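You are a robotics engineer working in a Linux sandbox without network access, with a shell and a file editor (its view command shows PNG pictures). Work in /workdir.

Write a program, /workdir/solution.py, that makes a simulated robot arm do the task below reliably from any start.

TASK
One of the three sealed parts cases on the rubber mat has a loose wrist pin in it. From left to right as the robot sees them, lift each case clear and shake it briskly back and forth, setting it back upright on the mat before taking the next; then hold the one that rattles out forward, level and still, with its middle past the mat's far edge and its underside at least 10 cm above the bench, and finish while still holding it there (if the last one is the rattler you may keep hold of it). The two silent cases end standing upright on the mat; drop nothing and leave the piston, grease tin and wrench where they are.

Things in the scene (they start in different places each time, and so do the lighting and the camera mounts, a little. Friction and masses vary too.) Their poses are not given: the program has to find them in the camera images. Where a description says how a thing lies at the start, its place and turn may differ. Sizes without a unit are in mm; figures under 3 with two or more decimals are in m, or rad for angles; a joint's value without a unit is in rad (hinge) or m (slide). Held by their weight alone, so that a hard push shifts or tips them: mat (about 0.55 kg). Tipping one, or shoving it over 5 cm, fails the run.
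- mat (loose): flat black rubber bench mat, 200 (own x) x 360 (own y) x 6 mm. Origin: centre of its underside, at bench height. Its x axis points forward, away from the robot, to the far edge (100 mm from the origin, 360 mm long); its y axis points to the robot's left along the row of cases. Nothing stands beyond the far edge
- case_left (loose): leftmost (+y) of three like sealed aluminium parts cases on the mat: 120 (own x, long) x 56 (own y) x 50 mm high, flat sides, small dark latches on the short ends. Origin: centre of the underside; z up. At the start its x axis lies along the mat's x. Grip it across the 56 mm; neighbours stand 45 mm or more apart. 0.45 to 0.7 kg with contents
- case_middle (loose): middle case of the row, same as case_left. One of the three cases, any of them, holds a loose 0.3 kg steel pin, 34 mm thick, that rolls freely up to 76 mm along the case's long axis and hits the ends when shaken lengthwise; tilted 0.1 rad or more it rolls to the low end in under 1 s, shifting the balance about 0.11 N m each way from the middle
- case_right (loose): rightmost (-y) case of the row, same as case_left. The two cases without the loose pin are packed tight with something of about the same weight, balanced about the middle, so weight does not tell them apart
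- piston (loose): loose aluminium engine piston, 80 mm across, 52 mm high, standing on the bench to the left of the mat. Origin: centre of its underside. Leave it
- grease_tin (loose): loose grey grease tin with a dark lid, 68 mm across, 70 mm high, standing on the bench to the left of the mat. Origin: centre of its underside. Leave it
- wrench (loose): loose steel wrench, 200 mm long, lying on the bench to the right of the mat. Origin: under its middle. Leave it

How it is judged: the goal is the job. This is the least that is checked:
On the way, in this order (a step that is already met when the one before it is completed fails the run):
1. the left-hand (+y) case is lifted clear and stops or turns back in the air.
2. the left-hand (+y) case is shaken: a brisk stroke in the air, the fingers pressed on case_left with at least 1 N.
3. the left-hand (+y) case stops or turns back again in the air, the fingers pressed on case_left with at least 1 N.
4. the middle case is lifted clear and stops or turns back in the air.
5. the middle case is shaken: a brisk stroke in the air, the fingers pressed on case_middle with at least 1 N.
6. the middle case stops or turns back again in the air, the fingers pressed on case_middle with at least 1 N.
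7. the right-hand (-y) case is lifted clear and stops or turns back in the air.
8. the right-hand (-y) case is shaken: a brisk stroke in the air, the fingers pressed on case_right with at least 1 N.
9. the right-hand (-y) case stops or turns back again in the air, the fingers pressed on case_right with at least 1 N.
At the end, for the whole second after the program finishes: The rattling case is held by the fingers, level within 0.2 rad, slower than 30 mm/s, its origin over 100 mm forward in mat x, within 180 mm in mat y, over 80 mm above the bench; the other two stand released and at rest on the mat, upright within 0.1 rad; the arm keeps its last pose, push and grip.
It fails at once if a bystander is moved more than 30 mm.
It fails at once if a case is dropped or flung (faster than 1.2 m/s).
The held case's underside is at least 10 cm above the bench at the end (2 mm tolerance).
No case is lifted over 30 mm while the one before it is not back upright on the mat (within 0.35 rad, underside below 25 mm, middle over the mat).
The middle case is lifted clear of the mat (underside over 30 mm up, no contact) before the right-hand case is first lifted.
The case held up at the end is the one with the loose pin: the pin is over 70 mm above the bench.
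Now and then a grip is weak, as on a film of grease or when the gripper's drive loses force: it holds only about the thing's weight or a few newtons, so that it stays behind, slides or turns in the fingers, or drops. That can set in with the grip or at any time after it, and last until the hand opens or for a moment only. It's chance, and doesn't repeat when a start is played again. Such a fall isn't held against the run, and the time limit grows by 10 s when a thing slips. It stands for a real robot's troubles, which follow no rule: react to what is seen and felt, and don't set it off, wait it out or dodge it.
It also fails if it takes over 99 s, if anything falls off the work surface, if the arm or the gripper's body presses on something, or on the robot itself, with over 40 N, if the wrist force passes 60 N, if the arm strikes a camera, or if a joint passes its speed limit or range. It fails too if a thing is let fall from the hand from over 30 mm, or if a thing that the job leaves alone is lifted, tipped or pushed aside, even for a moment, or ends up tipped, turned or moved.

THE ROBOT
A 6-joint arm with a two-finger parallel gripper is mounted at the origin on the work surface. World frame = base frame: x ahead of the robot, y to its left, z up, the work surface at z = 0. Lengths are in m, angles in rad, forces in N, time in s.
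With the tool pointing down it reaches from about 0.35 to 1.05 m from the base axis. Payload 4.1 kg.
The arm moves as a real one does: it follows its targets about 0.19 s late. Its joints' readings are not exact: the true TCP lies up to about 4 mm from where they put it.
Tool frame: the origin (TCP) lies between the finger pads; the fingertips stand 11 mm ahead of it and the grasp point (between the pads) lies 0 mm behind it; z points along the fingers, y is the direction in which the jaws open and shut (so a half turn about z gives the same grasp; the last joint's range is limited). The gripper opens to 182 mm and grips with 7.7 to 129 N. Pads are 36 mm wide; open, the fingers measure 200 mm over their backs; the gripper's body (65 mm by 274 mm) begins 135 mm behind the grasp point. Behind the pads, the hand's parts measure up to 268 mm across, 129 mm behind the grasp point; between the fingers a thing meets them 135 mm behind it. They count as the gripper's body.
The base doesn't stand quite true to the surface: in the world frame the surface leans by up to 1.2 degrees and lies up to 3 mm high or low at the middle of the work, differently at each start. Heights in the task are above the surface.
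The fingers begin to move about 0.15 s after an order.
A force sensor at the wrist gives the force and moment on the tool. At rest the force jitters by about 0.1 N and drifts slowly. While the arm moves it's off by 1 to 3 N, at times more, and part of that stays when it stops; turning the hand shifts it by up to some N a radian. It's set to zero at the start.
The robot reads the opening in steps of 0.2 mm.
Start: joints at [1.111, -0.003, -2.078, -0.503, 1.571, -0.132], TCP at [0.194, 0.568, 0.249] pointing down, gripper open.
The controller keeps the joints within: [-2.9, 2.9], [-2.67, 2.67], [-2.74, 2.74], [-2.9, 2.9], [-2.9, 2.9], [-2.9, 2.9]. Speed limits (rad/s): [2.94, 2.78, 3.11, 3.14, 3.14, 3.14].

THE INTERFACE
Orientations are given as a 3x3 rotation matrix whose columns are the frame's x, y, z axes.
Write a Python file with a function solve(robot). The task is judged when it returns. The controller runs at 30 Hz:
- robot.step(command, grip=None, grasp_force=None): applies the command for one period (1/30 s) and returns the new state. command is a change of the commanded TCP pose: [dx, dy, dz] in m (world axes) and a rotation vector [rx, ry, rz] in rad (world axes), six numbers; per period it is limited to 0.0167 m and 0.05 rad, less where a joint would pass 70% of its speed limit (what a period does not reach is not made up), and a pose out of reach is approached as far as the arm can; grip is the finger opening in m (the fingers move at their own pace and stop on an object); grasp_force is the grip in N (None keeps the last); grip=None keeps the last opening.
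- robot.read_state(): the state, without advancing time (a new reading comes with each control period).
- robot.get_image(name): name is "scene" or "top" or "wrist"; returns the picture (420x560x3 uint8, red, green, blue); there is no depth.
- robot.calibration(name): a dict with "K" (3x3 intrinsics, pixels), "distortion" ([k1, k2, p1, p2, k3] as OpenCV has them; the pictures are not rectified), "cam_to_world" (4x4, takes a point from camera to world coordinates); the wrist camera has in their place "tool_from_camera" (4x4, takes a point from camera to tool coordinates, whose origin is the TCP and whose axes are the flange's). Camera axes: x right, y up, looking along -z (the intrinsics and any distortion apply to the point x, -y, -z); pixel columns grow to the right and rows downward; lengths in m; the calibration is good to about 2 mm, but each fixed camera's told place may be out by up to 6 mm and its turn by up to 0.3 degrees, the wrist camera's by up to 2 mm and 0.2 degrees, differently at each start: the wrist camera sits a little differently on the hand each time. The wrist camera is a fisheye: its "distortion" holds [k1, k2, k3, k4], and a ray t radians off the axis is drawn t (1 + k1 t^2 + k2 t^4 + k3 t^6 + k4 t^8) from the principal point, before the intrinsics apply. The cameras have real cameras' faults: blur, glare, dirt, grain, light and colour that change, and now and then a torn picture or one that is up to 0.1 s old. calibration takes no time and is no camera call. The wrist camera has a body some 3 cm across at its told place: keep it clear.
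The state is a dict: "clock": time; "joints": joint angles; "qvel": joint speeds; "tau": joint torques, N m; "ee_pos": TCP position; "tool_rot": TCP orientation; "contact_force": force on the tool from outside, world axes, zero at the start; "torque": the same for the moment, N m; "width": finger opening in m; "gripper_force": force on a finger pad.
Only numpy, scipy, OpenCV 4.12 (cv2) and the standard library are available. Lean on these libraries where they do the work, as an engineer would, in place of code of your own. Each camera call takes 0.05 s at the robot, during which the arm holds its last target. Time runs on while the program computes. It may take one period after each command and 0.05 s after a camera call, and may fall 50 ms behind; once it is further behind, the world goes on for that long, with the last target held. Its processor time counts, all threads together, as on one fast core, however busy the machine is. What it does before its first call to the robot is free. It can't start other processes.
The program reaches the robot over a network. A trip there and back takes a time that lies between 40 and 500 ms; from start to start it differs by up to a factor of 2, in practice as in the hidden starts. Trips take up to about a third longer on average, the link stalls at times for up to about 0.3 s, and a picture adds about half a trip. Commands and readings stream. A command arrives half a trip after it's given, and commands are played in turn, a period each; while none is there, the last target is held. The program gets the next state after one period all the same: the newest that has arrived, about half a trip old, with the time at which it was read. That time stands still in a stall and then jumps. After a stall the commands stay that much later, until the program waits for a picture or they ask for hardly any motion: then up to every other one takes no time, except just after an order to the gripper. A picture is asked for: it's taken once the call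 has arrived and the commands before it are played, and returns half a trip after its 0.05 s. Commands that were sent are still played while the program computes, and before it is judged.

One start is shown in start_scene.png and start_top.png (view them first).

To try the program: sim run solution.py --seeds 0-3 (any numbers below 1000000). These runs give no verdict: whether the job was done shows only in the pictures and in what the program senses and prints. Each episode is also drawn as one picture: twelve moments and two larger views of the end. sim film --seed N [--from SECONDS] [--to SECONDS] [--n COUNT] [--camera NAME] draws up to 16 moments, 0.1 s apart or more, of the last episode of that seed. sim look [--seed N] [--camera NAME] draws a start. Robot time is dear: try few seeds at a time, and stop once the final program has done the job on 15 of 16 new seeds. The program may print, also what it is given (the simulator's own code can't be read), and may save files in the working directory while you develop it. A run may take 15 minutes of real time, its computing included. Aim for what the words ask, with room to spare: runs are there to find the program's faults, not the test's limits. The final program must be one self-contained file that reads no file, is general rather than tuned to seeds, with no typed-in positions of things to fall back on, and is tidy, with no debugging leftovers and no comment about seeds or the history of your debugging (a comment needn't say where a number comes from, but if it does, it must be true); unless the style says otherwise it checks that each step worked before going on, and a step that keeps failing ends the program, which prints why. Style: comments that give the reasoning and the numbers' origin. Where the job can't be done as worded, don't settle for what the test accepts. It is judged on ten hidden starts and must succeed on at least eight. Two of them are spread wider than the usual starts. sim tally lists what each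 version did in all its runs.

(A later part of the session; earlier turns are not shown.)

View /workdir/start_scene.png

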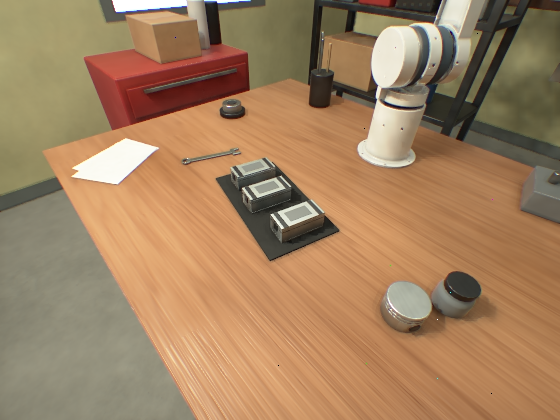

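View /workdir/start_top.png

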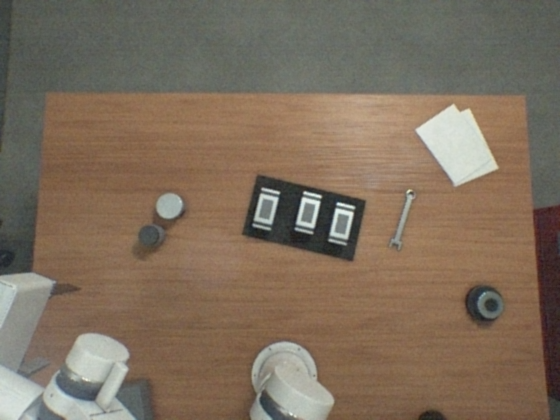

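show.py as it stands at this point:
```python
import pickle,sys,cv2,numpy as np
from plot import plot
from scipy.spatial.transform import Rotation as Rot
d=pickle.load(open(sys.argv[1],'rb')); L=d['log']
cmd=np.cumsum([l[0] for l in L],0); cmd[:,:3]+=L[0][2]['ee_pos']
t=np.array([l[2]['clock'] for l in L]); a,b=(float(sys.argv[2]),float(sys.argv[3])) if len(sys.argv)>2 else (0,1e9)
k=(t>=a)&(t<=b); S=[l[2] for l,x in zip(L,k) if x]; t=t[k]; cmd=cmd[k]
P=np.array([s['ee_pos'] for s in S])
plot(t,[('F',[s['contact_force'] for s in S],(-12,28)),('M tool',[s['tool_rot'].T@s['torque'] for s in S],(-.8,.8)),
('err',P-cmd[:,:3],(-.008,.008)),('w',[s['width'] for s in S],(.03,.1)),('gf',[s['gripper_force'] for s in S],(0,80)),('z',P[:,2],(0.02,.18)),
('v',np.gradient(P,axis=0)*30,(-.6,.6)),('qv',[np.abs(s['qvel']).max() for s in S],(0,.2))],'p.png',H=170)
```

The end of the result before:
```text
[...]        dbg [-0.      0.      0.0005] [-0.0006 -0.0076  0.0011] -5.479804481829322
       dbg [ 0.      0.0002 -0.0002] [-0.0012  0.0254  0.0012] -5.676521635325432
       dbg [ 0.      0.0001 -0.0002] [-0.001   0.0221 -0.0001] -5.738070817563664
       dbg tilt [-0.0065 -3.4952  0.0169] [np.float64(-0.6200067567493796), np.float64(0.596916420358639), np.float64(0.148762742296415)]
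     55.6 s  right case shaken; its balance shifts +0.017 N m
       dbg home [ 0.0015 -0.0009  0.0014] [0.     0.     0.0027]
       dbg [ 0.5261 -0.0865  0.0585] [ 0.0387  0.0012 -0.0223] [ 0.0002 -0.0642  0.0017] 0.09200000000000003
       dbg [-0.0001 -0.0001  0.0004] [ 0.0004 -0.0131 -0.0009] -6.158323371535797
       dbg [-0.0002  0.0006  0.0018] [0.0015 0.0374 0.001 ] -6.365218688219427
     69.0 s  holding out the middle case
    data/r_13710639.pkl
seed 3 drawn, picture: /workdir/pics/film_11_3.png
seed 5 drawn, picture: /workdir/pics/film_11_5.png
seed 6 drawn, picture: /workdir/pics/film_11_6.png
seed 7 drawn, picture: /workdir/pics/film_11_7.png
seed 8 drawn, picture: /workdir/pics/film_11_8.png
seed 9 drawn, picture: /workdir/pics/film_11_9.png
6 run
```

```bash
cd /workdir; cat > tr.py <<'E'
import pickle,sys,numpy as np
from scipy.spatial.transform import Rotation as Rot
np.set_printoptions(precision=2,suppress=True,linewidth=200)
d=pickle.load(open(sys.argv[1],'rb')); L=d['log']; a,b,k=float(sys.argv[2]),float(sys.argv[3]),int(sys.argv[4])
p=L[0][2]['ee_pos'].copy(); R=L[0][2]['tool_rot']
for i,(c,kw,s) in enumerate(L):
    p=p+c[:3]; R=Rot.from_rotvec(c[3:]).as_matrix()@R
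    if a<=s['clock']<=b and (i%k==0 or kw): print('%.2f z%.1f'%(s['clock'],s['ee_pos'][2]*1e3),(s['ee_pos']-p)*1e3,Rot.from_matrix(s['tool_rot']@R.T).as_rotvec()*1e3,s['contact_force'],'%.1f %.1f %.3f'%(s['width']*1e3,s['gripper_force'],np.abs(s['qvel']).max()),kw)
E
python3 tr.py data/r_13631079.pkl 16.5 23 3; echo; python3 tr.py data/r_13658048.pkl 54.5 60 4; echo;  python3 tr.py data/r_13676048.pkl 5 8 2; python3 show.py data/r_13676048.pkl
```

View /workdir/p.png

```text
16.59 z90.5 [-0.16  0.49  0.43] [-0.06  1.26  0.1 ] [ 0.73 -0.08 -6.15] 55.8 59.8 0.042 {}
16.91 z90.9 [0.33 0.4  0.83] [-0.39 -1.52 -0.01] [ 0.4   0.09 -5.88] 55.8 59.8 0.003 {}
17.01 z90.9 [0.28 0.41 0.79] [-0.39 -1.49 -0.01] [ 0.56  0.02 -5.5 ] 55.8 59.8 0.004 {}
17.07 z90.9 [0.27 0.41 0.78] [-0.4  -1.48 -0.01] [ 0.74 -0.06 -5.84] 55.8 59.8 0.003 {'grip': 0.0545, 'grasp_force': 18.0}
17.09 z90.9 [0.26 0.4  0.83] [-0.4  -1.47 -0.02] [ 0.61  0.   -5.65] 55.8 59.8 0.002 {}
17.21 z90.9 [0.24 0.41 3.61] [-0.39 -1.45 -0.02] [ 0.55  0.12 -5.9 ] 56.1 17.9 0.004 {}
17.31 z90.9 [ 0.22  0.41 12.5 ] [-0.39 -1.42 -0.01] [ 0.84 -0.24 -5.9 ] 56.1 17.9 0.003 {}
17.41 z91.5 [ 1.12  0.32 26.93] [-0.67 -4.81 -0.02] [ 0.5  -2.14 -0.84] 56.0 9.3 0.098 {}
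17.51 z90.5 [ 2.66  0.3  40.48] [ -0.81 -10.86  -0.01] [ 1.01 -0.42 -3.69] 56.0 18.0 0.198 {}
17.60 z82.7 [ 3.07  0.28 43.47] [ -0.84 -11.58  -0.01] [ 0.7  -0.41 -3.98] 56.0 18.0 0.288 {}
17.71 z66.7 [ 1.61  0.33 32.15] [-0.65 -6.21 -0.01] [ 0.6  -0.28 -6.74] 56.0 18.0 0.338 {}
17.79 z54.5 [ 0.53  0.37 20.39] [-0.53 -2.76 -0.02] [ 0.34  0.36 -7.01] 56.0 18.0 0.307 {}
17.91 z41.7 [-0.48  0.4   7.62] [-0.42  0.51 -0.02] [ 0.63 -0.57 -7.07] 56.0 18.0 0.180 {}
18.01 z38.7 [ 1.37 -0.32  4.59] [-2.7  -4.78 -0.02] [-15.05  -4.51  31.2 ] 56.1 18.0 0.089 {}
18.11 z38.1 [ 2.12 -0.43  4.03] [-3.06 -7.03 -0.01] [-16.94  -3.96  30.43] 56.1 18.0 0.026 {}
18.21 z38.0 [ 2.37 -0.46  3.86] [-3.14 -7.79 -0.03] [-19.91  -4.64  31.99] 56.1 18.0 0.010 {}
18.31 z37.9 [ 2.45 -0.47  3.81] [-3.17 -8.08 -0.03] [-20.51  -4.68  31.96] 56.1 17.9 0.004 {}
18.41 z37.9 [ 2.49 -0.48  3.79] [-3.26 -8.2  -0.02] [-21.5   -3.37  33.3 ] 56.1 17.9 0.001 {}
18.51 z37.9 [ 2.49 -0.49  3.78] [-3.26 -8.2  -0.02] [-21.79  -3.46  33.27] 56.1 17.9 0.002 {}
18.60 z37.9 [ 2.49 -0.48  3.78] [-3.26 -8.21 -0.02] [-21.62  -3.26  33.3 ] 56.1 17.9 0.003 {}
18.69 z37.9 [ 2.5  -0.48  3.79] [-3.26 -8.21 -0.02] [-21.79  -3.15  33.15] 56.1 17.9 0.002 {}
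18.81 z37.9 [ 2.49 -0.48  3.78] [-3.26 -8.2  -0.02] [-21.65  -3.18  33.29] 56.1 17.9 0.002 {}
18.89 z37.9 [ 2.49 -0.48  3.78] [-3.27 -8.2  -0.02] [-21.91  -3.06  33.33] 56.1 17.9 0.002 {}
19.00 z37.9 [ 2.49 -0.48  3.78] [-3.27 -8.21 -0.02] [-21.82  -3.4   33.26] 56.1 17.9 0.003 {}
19.10 z37.9 [ 2.49 -0.48  3.78] [-3.26 -8.2  -0.02] [-21.8   -3.23  33.31] 56.1 17.9 0.003 {}
19.19 z37.9 [ 2.49 -0.48  3.78] [-3.26 -8.2  -0.01] [-21.92  -3.23  33.1 ] 56.1 17.9 0.001 {}
19.31 z37.9 [ 2.49 -0.48  3.79] [-3.26 -8.21 -0.02] [-21.8   -3.23  33.27] 56.1 17.9 0.004 {}
19.41 z37.9 [ 2.64 -0.51  4.01] [-3.45 -8.68 -0.02] [-21.91  -3.36  33.31] 56.1 17.9 0.003 {}
19.51 z37.9 [ 3.28 -0.63  4.98] [ -4.3  -10.81  -0.02] [-21.95  -3.25  33.18] 56.1 17.9 0.002 {}
19.61 z37.9 [ 4.19 -0.81  6.36] [ -5.49 -13.79  -0.03] [-21.95  -3.36  33.18] 56.1 17.9 0.001 {}
19.69 z37.9 [ 4.86 -0.94  7.33] [ -6.33 -15.94  -0.05] [-19.47  -3.31  32.24] 56.1 18.0 0.016 {}
19.81 z37.6 [ 5.28 -1.    7.25] [ -6.6  -17.01  -0.05] [-10.39  -4.12  34.72] 56.1 18.0 0.013 {}
19.91 z37.2 [ 5.44 -1.02  6.89] [ -6.62 -17.31  -0.04] [-4.36 -4.61 35.57] 56.1 18.0 0.011 {}
20.00 z37.0 [ 5.5  -1.02  6.66] [ -6.61 -17.34  -0.04] [-0.98 -5.09 35.26] 56.1 17.9 0.006 {}
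20.11 z36.9 [ 5.5  -1.03  6.55] [ -6.62 -17.32  -0.05] [-1.47 -5.17 37.86] 56.1 18.0 0.002 {}
20.21 z36.9 [ 5.51 -1.03  6.55] [ -6.62 -17.34  -0.04] [-1.81 -4.93 38.76] 56.1 18.0 0.002 {}
20.29 z36.9 [ 5.51 -1.03  6.55] [ -6.62 -17.33  -0.05] [-1.94 -4.89 38.58] 56.1 18.0 0.003 {}
20.41 z36.9 [ 5.51 -1.03  6.56] [ -6.62 -17.34  -0.04] [-1.93 -4.87 38.54] 56.1 18.0 0.002 {}
20.51 z36.9 [ 5.51 -1.02  6.55] [ -6.62 -17.33  -0.04] [-1.92 -4.95 38.49] 56.1 18.0 0.002 {}
20.61 z36.9 [ 5.51 -1.03  6.56] [ -6.62 -17.34  -0.04] [-1.66 -4.72 38.74] 56.1 18.0 0.003 {}
20.70 z36.9 [ 5.51 -1.03  6.56] [ -6.62 -17.34  -0.05] [-1.62 -4.93 38.6 ] 56.1 18.0 0.002 {}
20.80 z36.9 [ 5.51 -1.03  6.56] [ -6.62 -17.33  -0.05] [-1.76 -4.86 38.72] 56.1 18.0 0.003 {}
20.91 z36.9 [ 5.51 -1.03  6.56] [ -6.62 -17.34  -0.05] [-1.92 -5.01 38.85] 56.1 18.0 0.003 {}
21.01 z36.9 [ 5.51 -1.03  6.56] [ -6.62 -17.34  -0.05] [-1.78 -5.02 38.43] 56.1 18.0 0.004 {}
21.11 z36.9 [ 5.51 -1.03  6.55] [ -6.62 -17.33  -0.04] [-1.83 -5.02 38.62] 56.1 18.0 0.001 {}
21.21 z36.9 [ 5.51 -1.03  6.55] [ -6.62 -17.33  -0.04] [-1.83 -5.04 38.62] 56.1 18.0 0.003 {}
21.31 z36.9 [ 5.51 -1.03  6.55] [ -6.62 -17.33  -0.05] [-2.04 -5.12 38.71] 56.1 18.0 0.002 {}

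54.62 z90.7 [0.24 0.38 5.92] [-0.37 -1.54 -0.03] [ 0.25 -0.58 -6.36] 56.0 18.0 0.001 {}
54.77 z91.1 [ 0.67  0.05 21.79] [-1.8  -3.41 -0.05] [ -1.45   0.65 -11.22] 56.0 18.0 0.051 {}
54.89 z89.4 [ 2.39 -1.26 39.57] [-6.59 -9.62 -0.02] [-0.05 -0.17 -3.92] 56.0 18.0 0.245 {}
55.03 z74.8 [ 2.13 -1.07 38.09] [-5.36 -8.03 -0.03] [ 0.02 -0.8  -5.48] 56.0 18.0 0.436 {}
55.16 z57.4 [ 1.24 -0.39 23.47] [-2.87 -4.78 -0.04] [ 0.26 -0.97 -6.76] 56.0 18.0 0.429 {}
55.29 z42.2 [-0.05  0.6   8.3 ] [ 0.23 -0.75 -0.04] [ 0.17 -0.45 -7.36] 56.0 18.0 0.250 {}
55.42 z37.2 [0.75 0.34 3.27] [-0.59 -3.24 -0.01] [-11.09   7.83  25.  ] 56.0 18.0 0.103 {}
55.56 z37.1 [ 1.61 -0.3   3.21] [-2.54 -5.86  0.04] [-9.08  7.13 19.36] 56.0 18.0 0.019 {}
55.69 z37.1 [ 1.83 -0.47  3.2 ] [-3.08 -6.57  0.03] [-8.95  6.55 18.82] 56.0 18.0 0.006 {}
55.82 z37.1 [ 1.88 -0.5   3.19] [-3.19 -6.72  0.03] [-10.73   8.02  21.01] 56.0 18.0 0.004 {}
55.96 z37.1 [ 1.88 -0.51  3.19] [-3.2  -6.73  0.03] [-10.85   8.18  20.81] 56.0 18.0 0.002 {}
56.09 z37.1 [ 1.88 -0.51  3.19] [-3.2  -6.73  0.03] [-10.8    8.02  20.89] 56.0 18.0 0.002 {}
56.23 z37.1 [ 1.88 -0.51  3.19] [-3.2  -6.74  0.03] [-10.95   8.25  21.03] 56.0 18.0 0.004 {}
56.36 z37.1 [ 1.88 -0.51  3.19] [-3.2  -6.74  0.03] [-10.9    8.03  20.92] 56.0 18.0 0.003 {}
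56.49 z37.1 [ 1.88 -0.51  3.19] [-3.21 -6.74  0.03] [-10.9    8.37  21.13] 56.0 18.0 0.001 {}
56.62 z37.1 [ 1.88 -0.5   3.19] [-3.2  -6.73  0.04] [-10.8    8.21  20.97] 56.0 18.0 0.003 {}
56.76 z37.1 [ 1.92 -0.52  3.26] [-3.27 -6.87  0.03] [-11.01   8.41  20.8 ] 56.0 18.0 0.003 {}
56.90 z37.1 [ 2.48 -0.67  4.21] [-4.23 -8.87  0.05] [-10.8    8.28  20.77] 56.0 18.0 0.003 {}
57.03 z37.1 [ 3.37 -0.91  5.71] [ -5.74 -12.05   0.07] [-10.92   8.26  20.95] 56.0 18.0 0.003 {}
57.16 z36.9 [ 3.96 -1.03  6.17] [ -6.35 -13.91   0.1 ] [-9.91  8.71 30.72] 56.0 18.0 0.016 {}
57.28 z36.5 [ 4.19 -1.05  5.78] [ -6.23 -14.4    0.1 ] [-3.22  5.8  31.94] 56.0 18.0 0.012 {}
57.42 z36.1 [ 4.24 -1.06  5.43] [ -6.14 -14.4    0.1 ] [ 0.9   4.42 32.07] 56.0 18.0 0.005 {}
57.56 z36.0 [ 4.24 -1.06  5.35] [ -6.1  -14.37   0.1 ] [ 1.36  4.03 32.39] 56.0 18.0 0.003 {}
57.68 z36.0 [ 4.24 -1.06  5.34] [ -6.1  -14.37   0.1 ] [ 0.62  4.17 33.15] 56.0 18.0 0.002 {}
57.83 z36.0 [ 4.24 -1.06  5.35] [ -6.11 -14.38   0.1 ] [ 0.75  4.48 33.22] 56.0 18.0 0.003 {}
57.96 z36.0 [ 4.24 -1.06  5.34] [ -6.11 -14.37   0.09] [ 0.94  4.34 33.13] 56.0 18.0 0.004 {}
58.09 z36.0 [ 4.24 -1.05  5.34] [ -6.1  -14.37   0.1 ] [ 1.03  4.56 32.9 ] 56.0 18.0 0.002 {}
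58.23 z36.0 [ 4.24 -1.06  5.34] [ -6.11 -14.37   0.1 ] [ 0.61  4.31 33.02] 56.0 18.0 0.002 {}
58.36 z36.0 [ 4.24 -1.05  5.34] [ -6.1  -14.37   0.1 ] [ 0.88  4.2  32.9 ] 56.0 18.0 0.003 {}
58.49 z36.0 [ 4.24 -1.06  5.35] [ -6.11 -14.38   0.1 ] [ 0.75  4.4  32.85] 56.0 18.0 0.004 {}
58.62 z36.0 [ 4.24 -1.06  5.35] [ -6.11 -14.38   0.1 ] [ 0.85  4.51 33.28] 56.0 18.0 0.003 {}

5.04 z35.4 [ 4.64 -0.65  4.31] [ 1.94 -6.41 -4.44] [ 0.23  0.21 -0.62] 92.0 0.0 0.078 {}
5.12 z34.5 [ 3.61 -0.41  3.41] [ 0.42 -6.58 -2.47] [ 0.35 -0.22 -0.18] 92.0 0.0 0.037 {}
5.19 z34.1 [2.95 0.01 3.03] [ 0.38 -6.47 -1.39] [ 0.19 -0.19  0.05] 92.0 0.0 0.016 {}
5.26 z33.7 [2.36 0.27 2.64] [ 0.27 -5.9  -0.66] [ 0.23 -0.39 -0.04] 92.0 0.0 0.011 {}
5.31 z33.4 [1.96 0.37 2.32] [ 0.2  -5.27 -0.33] [ 0.21 -0.34 -0.28] 92.0 0.0 0.010 {}
5.38 z33.0 [1.42 0.45 1.86] [ 0.11 -4.21 -0.06] [ 0.29 -0.35 -0.18] 92.0 0.0 0.009 {}
5.45 z32.6 [1.04 0.48 1.5 ] [ 0.06 -3.37  0.05] [ 0.24 -0.21  0.03] 92.0 0.0 0.008 {}
5.52 z32.4 [0.77 0.48 1.24] [ 0.02 -2.74  0.09] [ 0.08  0.1  -0.11] 92.0 0.0 0.006 {}
5.56 z32.2 [0.64 0.47 1.12] [ 0.   -2.45  0.08] [ 0.27 -0.22 -0.27] 92.0 0.0 0.004 {'grip': 0.036000000000000004, 'grasp_force': 60.0}
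5.58 z32.2 [0.58 0.47 1.06] [-0.01 -2.3   0.09] [ 0.22 -0.25 -0.16] 92.0 0.0 0.005 {}
5.66 z32.0 [0.45 0.46 0.94] [-0.03 -1.99  0.09] [ 0.12 -0.37 -0.21] 92.0 0.0 0.002 {}
5.72 z32.0 [0.37 0.46 0.87] [-0.04 -1.81  0.1 ] [ 0.42 -0.74  0.1 ] 92.0 0.0 0.003 {}
5.78 z31.9 [0.32 0.45 0.83] [-0.05 -1.71  0.09] [ 0.36 -0.36 -0.16] 92.0 0.0 0.002 {}
5.86 z31.9 [0.28 0.45 0.79] [-0.06 -1.62  0.1 ] [ 0.3  -0.32 -0.17] 92.0 0.0 0.003 {}
5.92 z31.9 [0.25 0.45 0.78] [-0.06 -1.57  0.09] [ 0.3  -0.35 -0.17] 85.2 0.0 0.002 {}
5.97 z31.9 [0.24 0.45 0.76] [-0.06 -1.54  0.1 ] [ 0.46 -0.32 -0.16] 72.7 0.0 0.004 {}
6.05 z31.9 [0.27 0.16 0.78] [-0.84 -1.59  0.12] [ 0.02 -2.66  1.84] 55.8 61.9 0.025 {}
6.44 z31.9 [0.23 0.13 0.47] [-1.1  -1.52  0.26] [ 0.23  0.04 -0.09] 56.0 7.3 0.003 {}
6.51 z31.9 [ 0.23  0.13 -1.23] [-1.1  -1.52  0.26] [ 0.29 -0.05  0.21] 56.0 7.3 0.003 {}
6.57 z31.9 [ 0.23  0.13 -5.04] [-1.1  -1.53  0.26] [0.18 0.07 0.11] 56.0 7.3 0.002 {}
6.63 z31.9 [  0.23   0.13 -11.  ] [-1.1  -1.52  0.26] [ 0.35  0.1  -0.1 ] 56.0 7.3 0.002 {}
6.70 z31.9 [  0.23   0.13 -18.65] [-1.1  -1.53  0.25] [ 0.07 -0.13  0.18] 56.0 7.3 0.001 {}
6.78 z31.9 [  0.23   0.13 -27.22] [-1.1  -1.57  0.26] [-0.03 -0.03 -1.48] 56.0 7.2 0.012 {}
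6.83 z32.4 [ -0.48   0.09 -35.29] [-1.19  0.03  0.26] [ 0.95 -0.68 -0.99] 56.0 7.3 0.187 {}
6.90 z34.2 [ -3.16   0.02 -41.14] [-1.36  5.95  0.24] [ 0.75 -1.99 -2.29] 56.0 7.3 0.323 {}
6.97 z38.4 [ -5.66  -0.06 -42.96] [-1.52  9.73  0.23] [ 0.79 -2.87 -1.49] 56.0 7.3 0.381 {}
7.04 z45.2 [ -7.44  -0.1  -39.93] [-1.58 11.52  0.25] [-0.25 -4.15 -1.81] 56.0 7.3 0.460 {}
7.10 z52.0 [ -7.26  -0.09 -34.85] [-1.55 10.64  0.26] [ 0.18 -2.89 -1.32] 56.0 7.3 0.476 {}
7.17 z60.3 [ -6.33  -0.06 -26.83] [-1.51  8.41  0.28] [-0.08 -3.27 -1.19] 56.0 7.2 0.460 {}
7.24 z69.0 [ -5.28   0.03 -18.12] [-1.25  5.71  0.28] [0.35 0.2  0.  ] 47.7 0.0 0.385 {}
7.30 z74.6 [ -4.63   0.04 -14.61] [-1.23  3.84  0.28] [ 0.09 -0.24  0.14] 39.4 0.0 0.306 {}
7.32 z75.9 [ -4.48   0.04 -19.06] [-1.23  3.41  0.28] [-0.18 -0.31  0.33] 38.4 0.0 0.282 {}
7.42 z81.9 [ -3.48   0.05 -15.2 ] [-1.2   1.94  0.27] [-0.2  -0.07 -0.08] 36.3 0.0 0.152 {}
7.51 z84.8 [ -2.18   0.07 -12.36] [-1.19  1.04  0.27] [ 0.2  -0.4  -0.38] 36.1 0.0 0.079 {}
7.57 z85.6 [ -1.78   0.08 -11.48] [-1.19  1.38  0.27] [ 0.29 -0.29 -0.55] 36.1 0.0 0.076 {}
7.62 z86.3 [ -1.97   0.07 -10.8 ] [-1.22  2.91  0.26] [ 0.14 -0.34 -0.8 ] 36.1 0.0 0.142 {}
7.71 z89.8 [-2.08  0.08 -7.34] [-1.24  4.34  0.27] [-0.42 -0.35 -0.7 ] 36.1 0.0 0.175 {}
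7.77 z93.2 [-0.89  0.1  -3.9 ] [-1.19  1.17  0.27] [ 0.01 -0.42  0.1 ] 36.1 0.0 0.131 {}
7.83 z96.3 [ 0.42  0.12 -0.83] [-1.12 -2.51  0.27] [ 0.31 -0.58  0.32] 36.1 0.0 0.079 {}
7.91 z97.7 [0.79 0.13 0.63] [-1.1  -3.58  0.27] [ 0.13 -0.36  0.18] 36.1 0.0 0.037 {}
7.96 z97.9 [0.58 0.12 0.76] [-1.12 -2.97  0.27] [ 0.02 -0.45 -0.13] 36.1 0.0 0.027 {}
```

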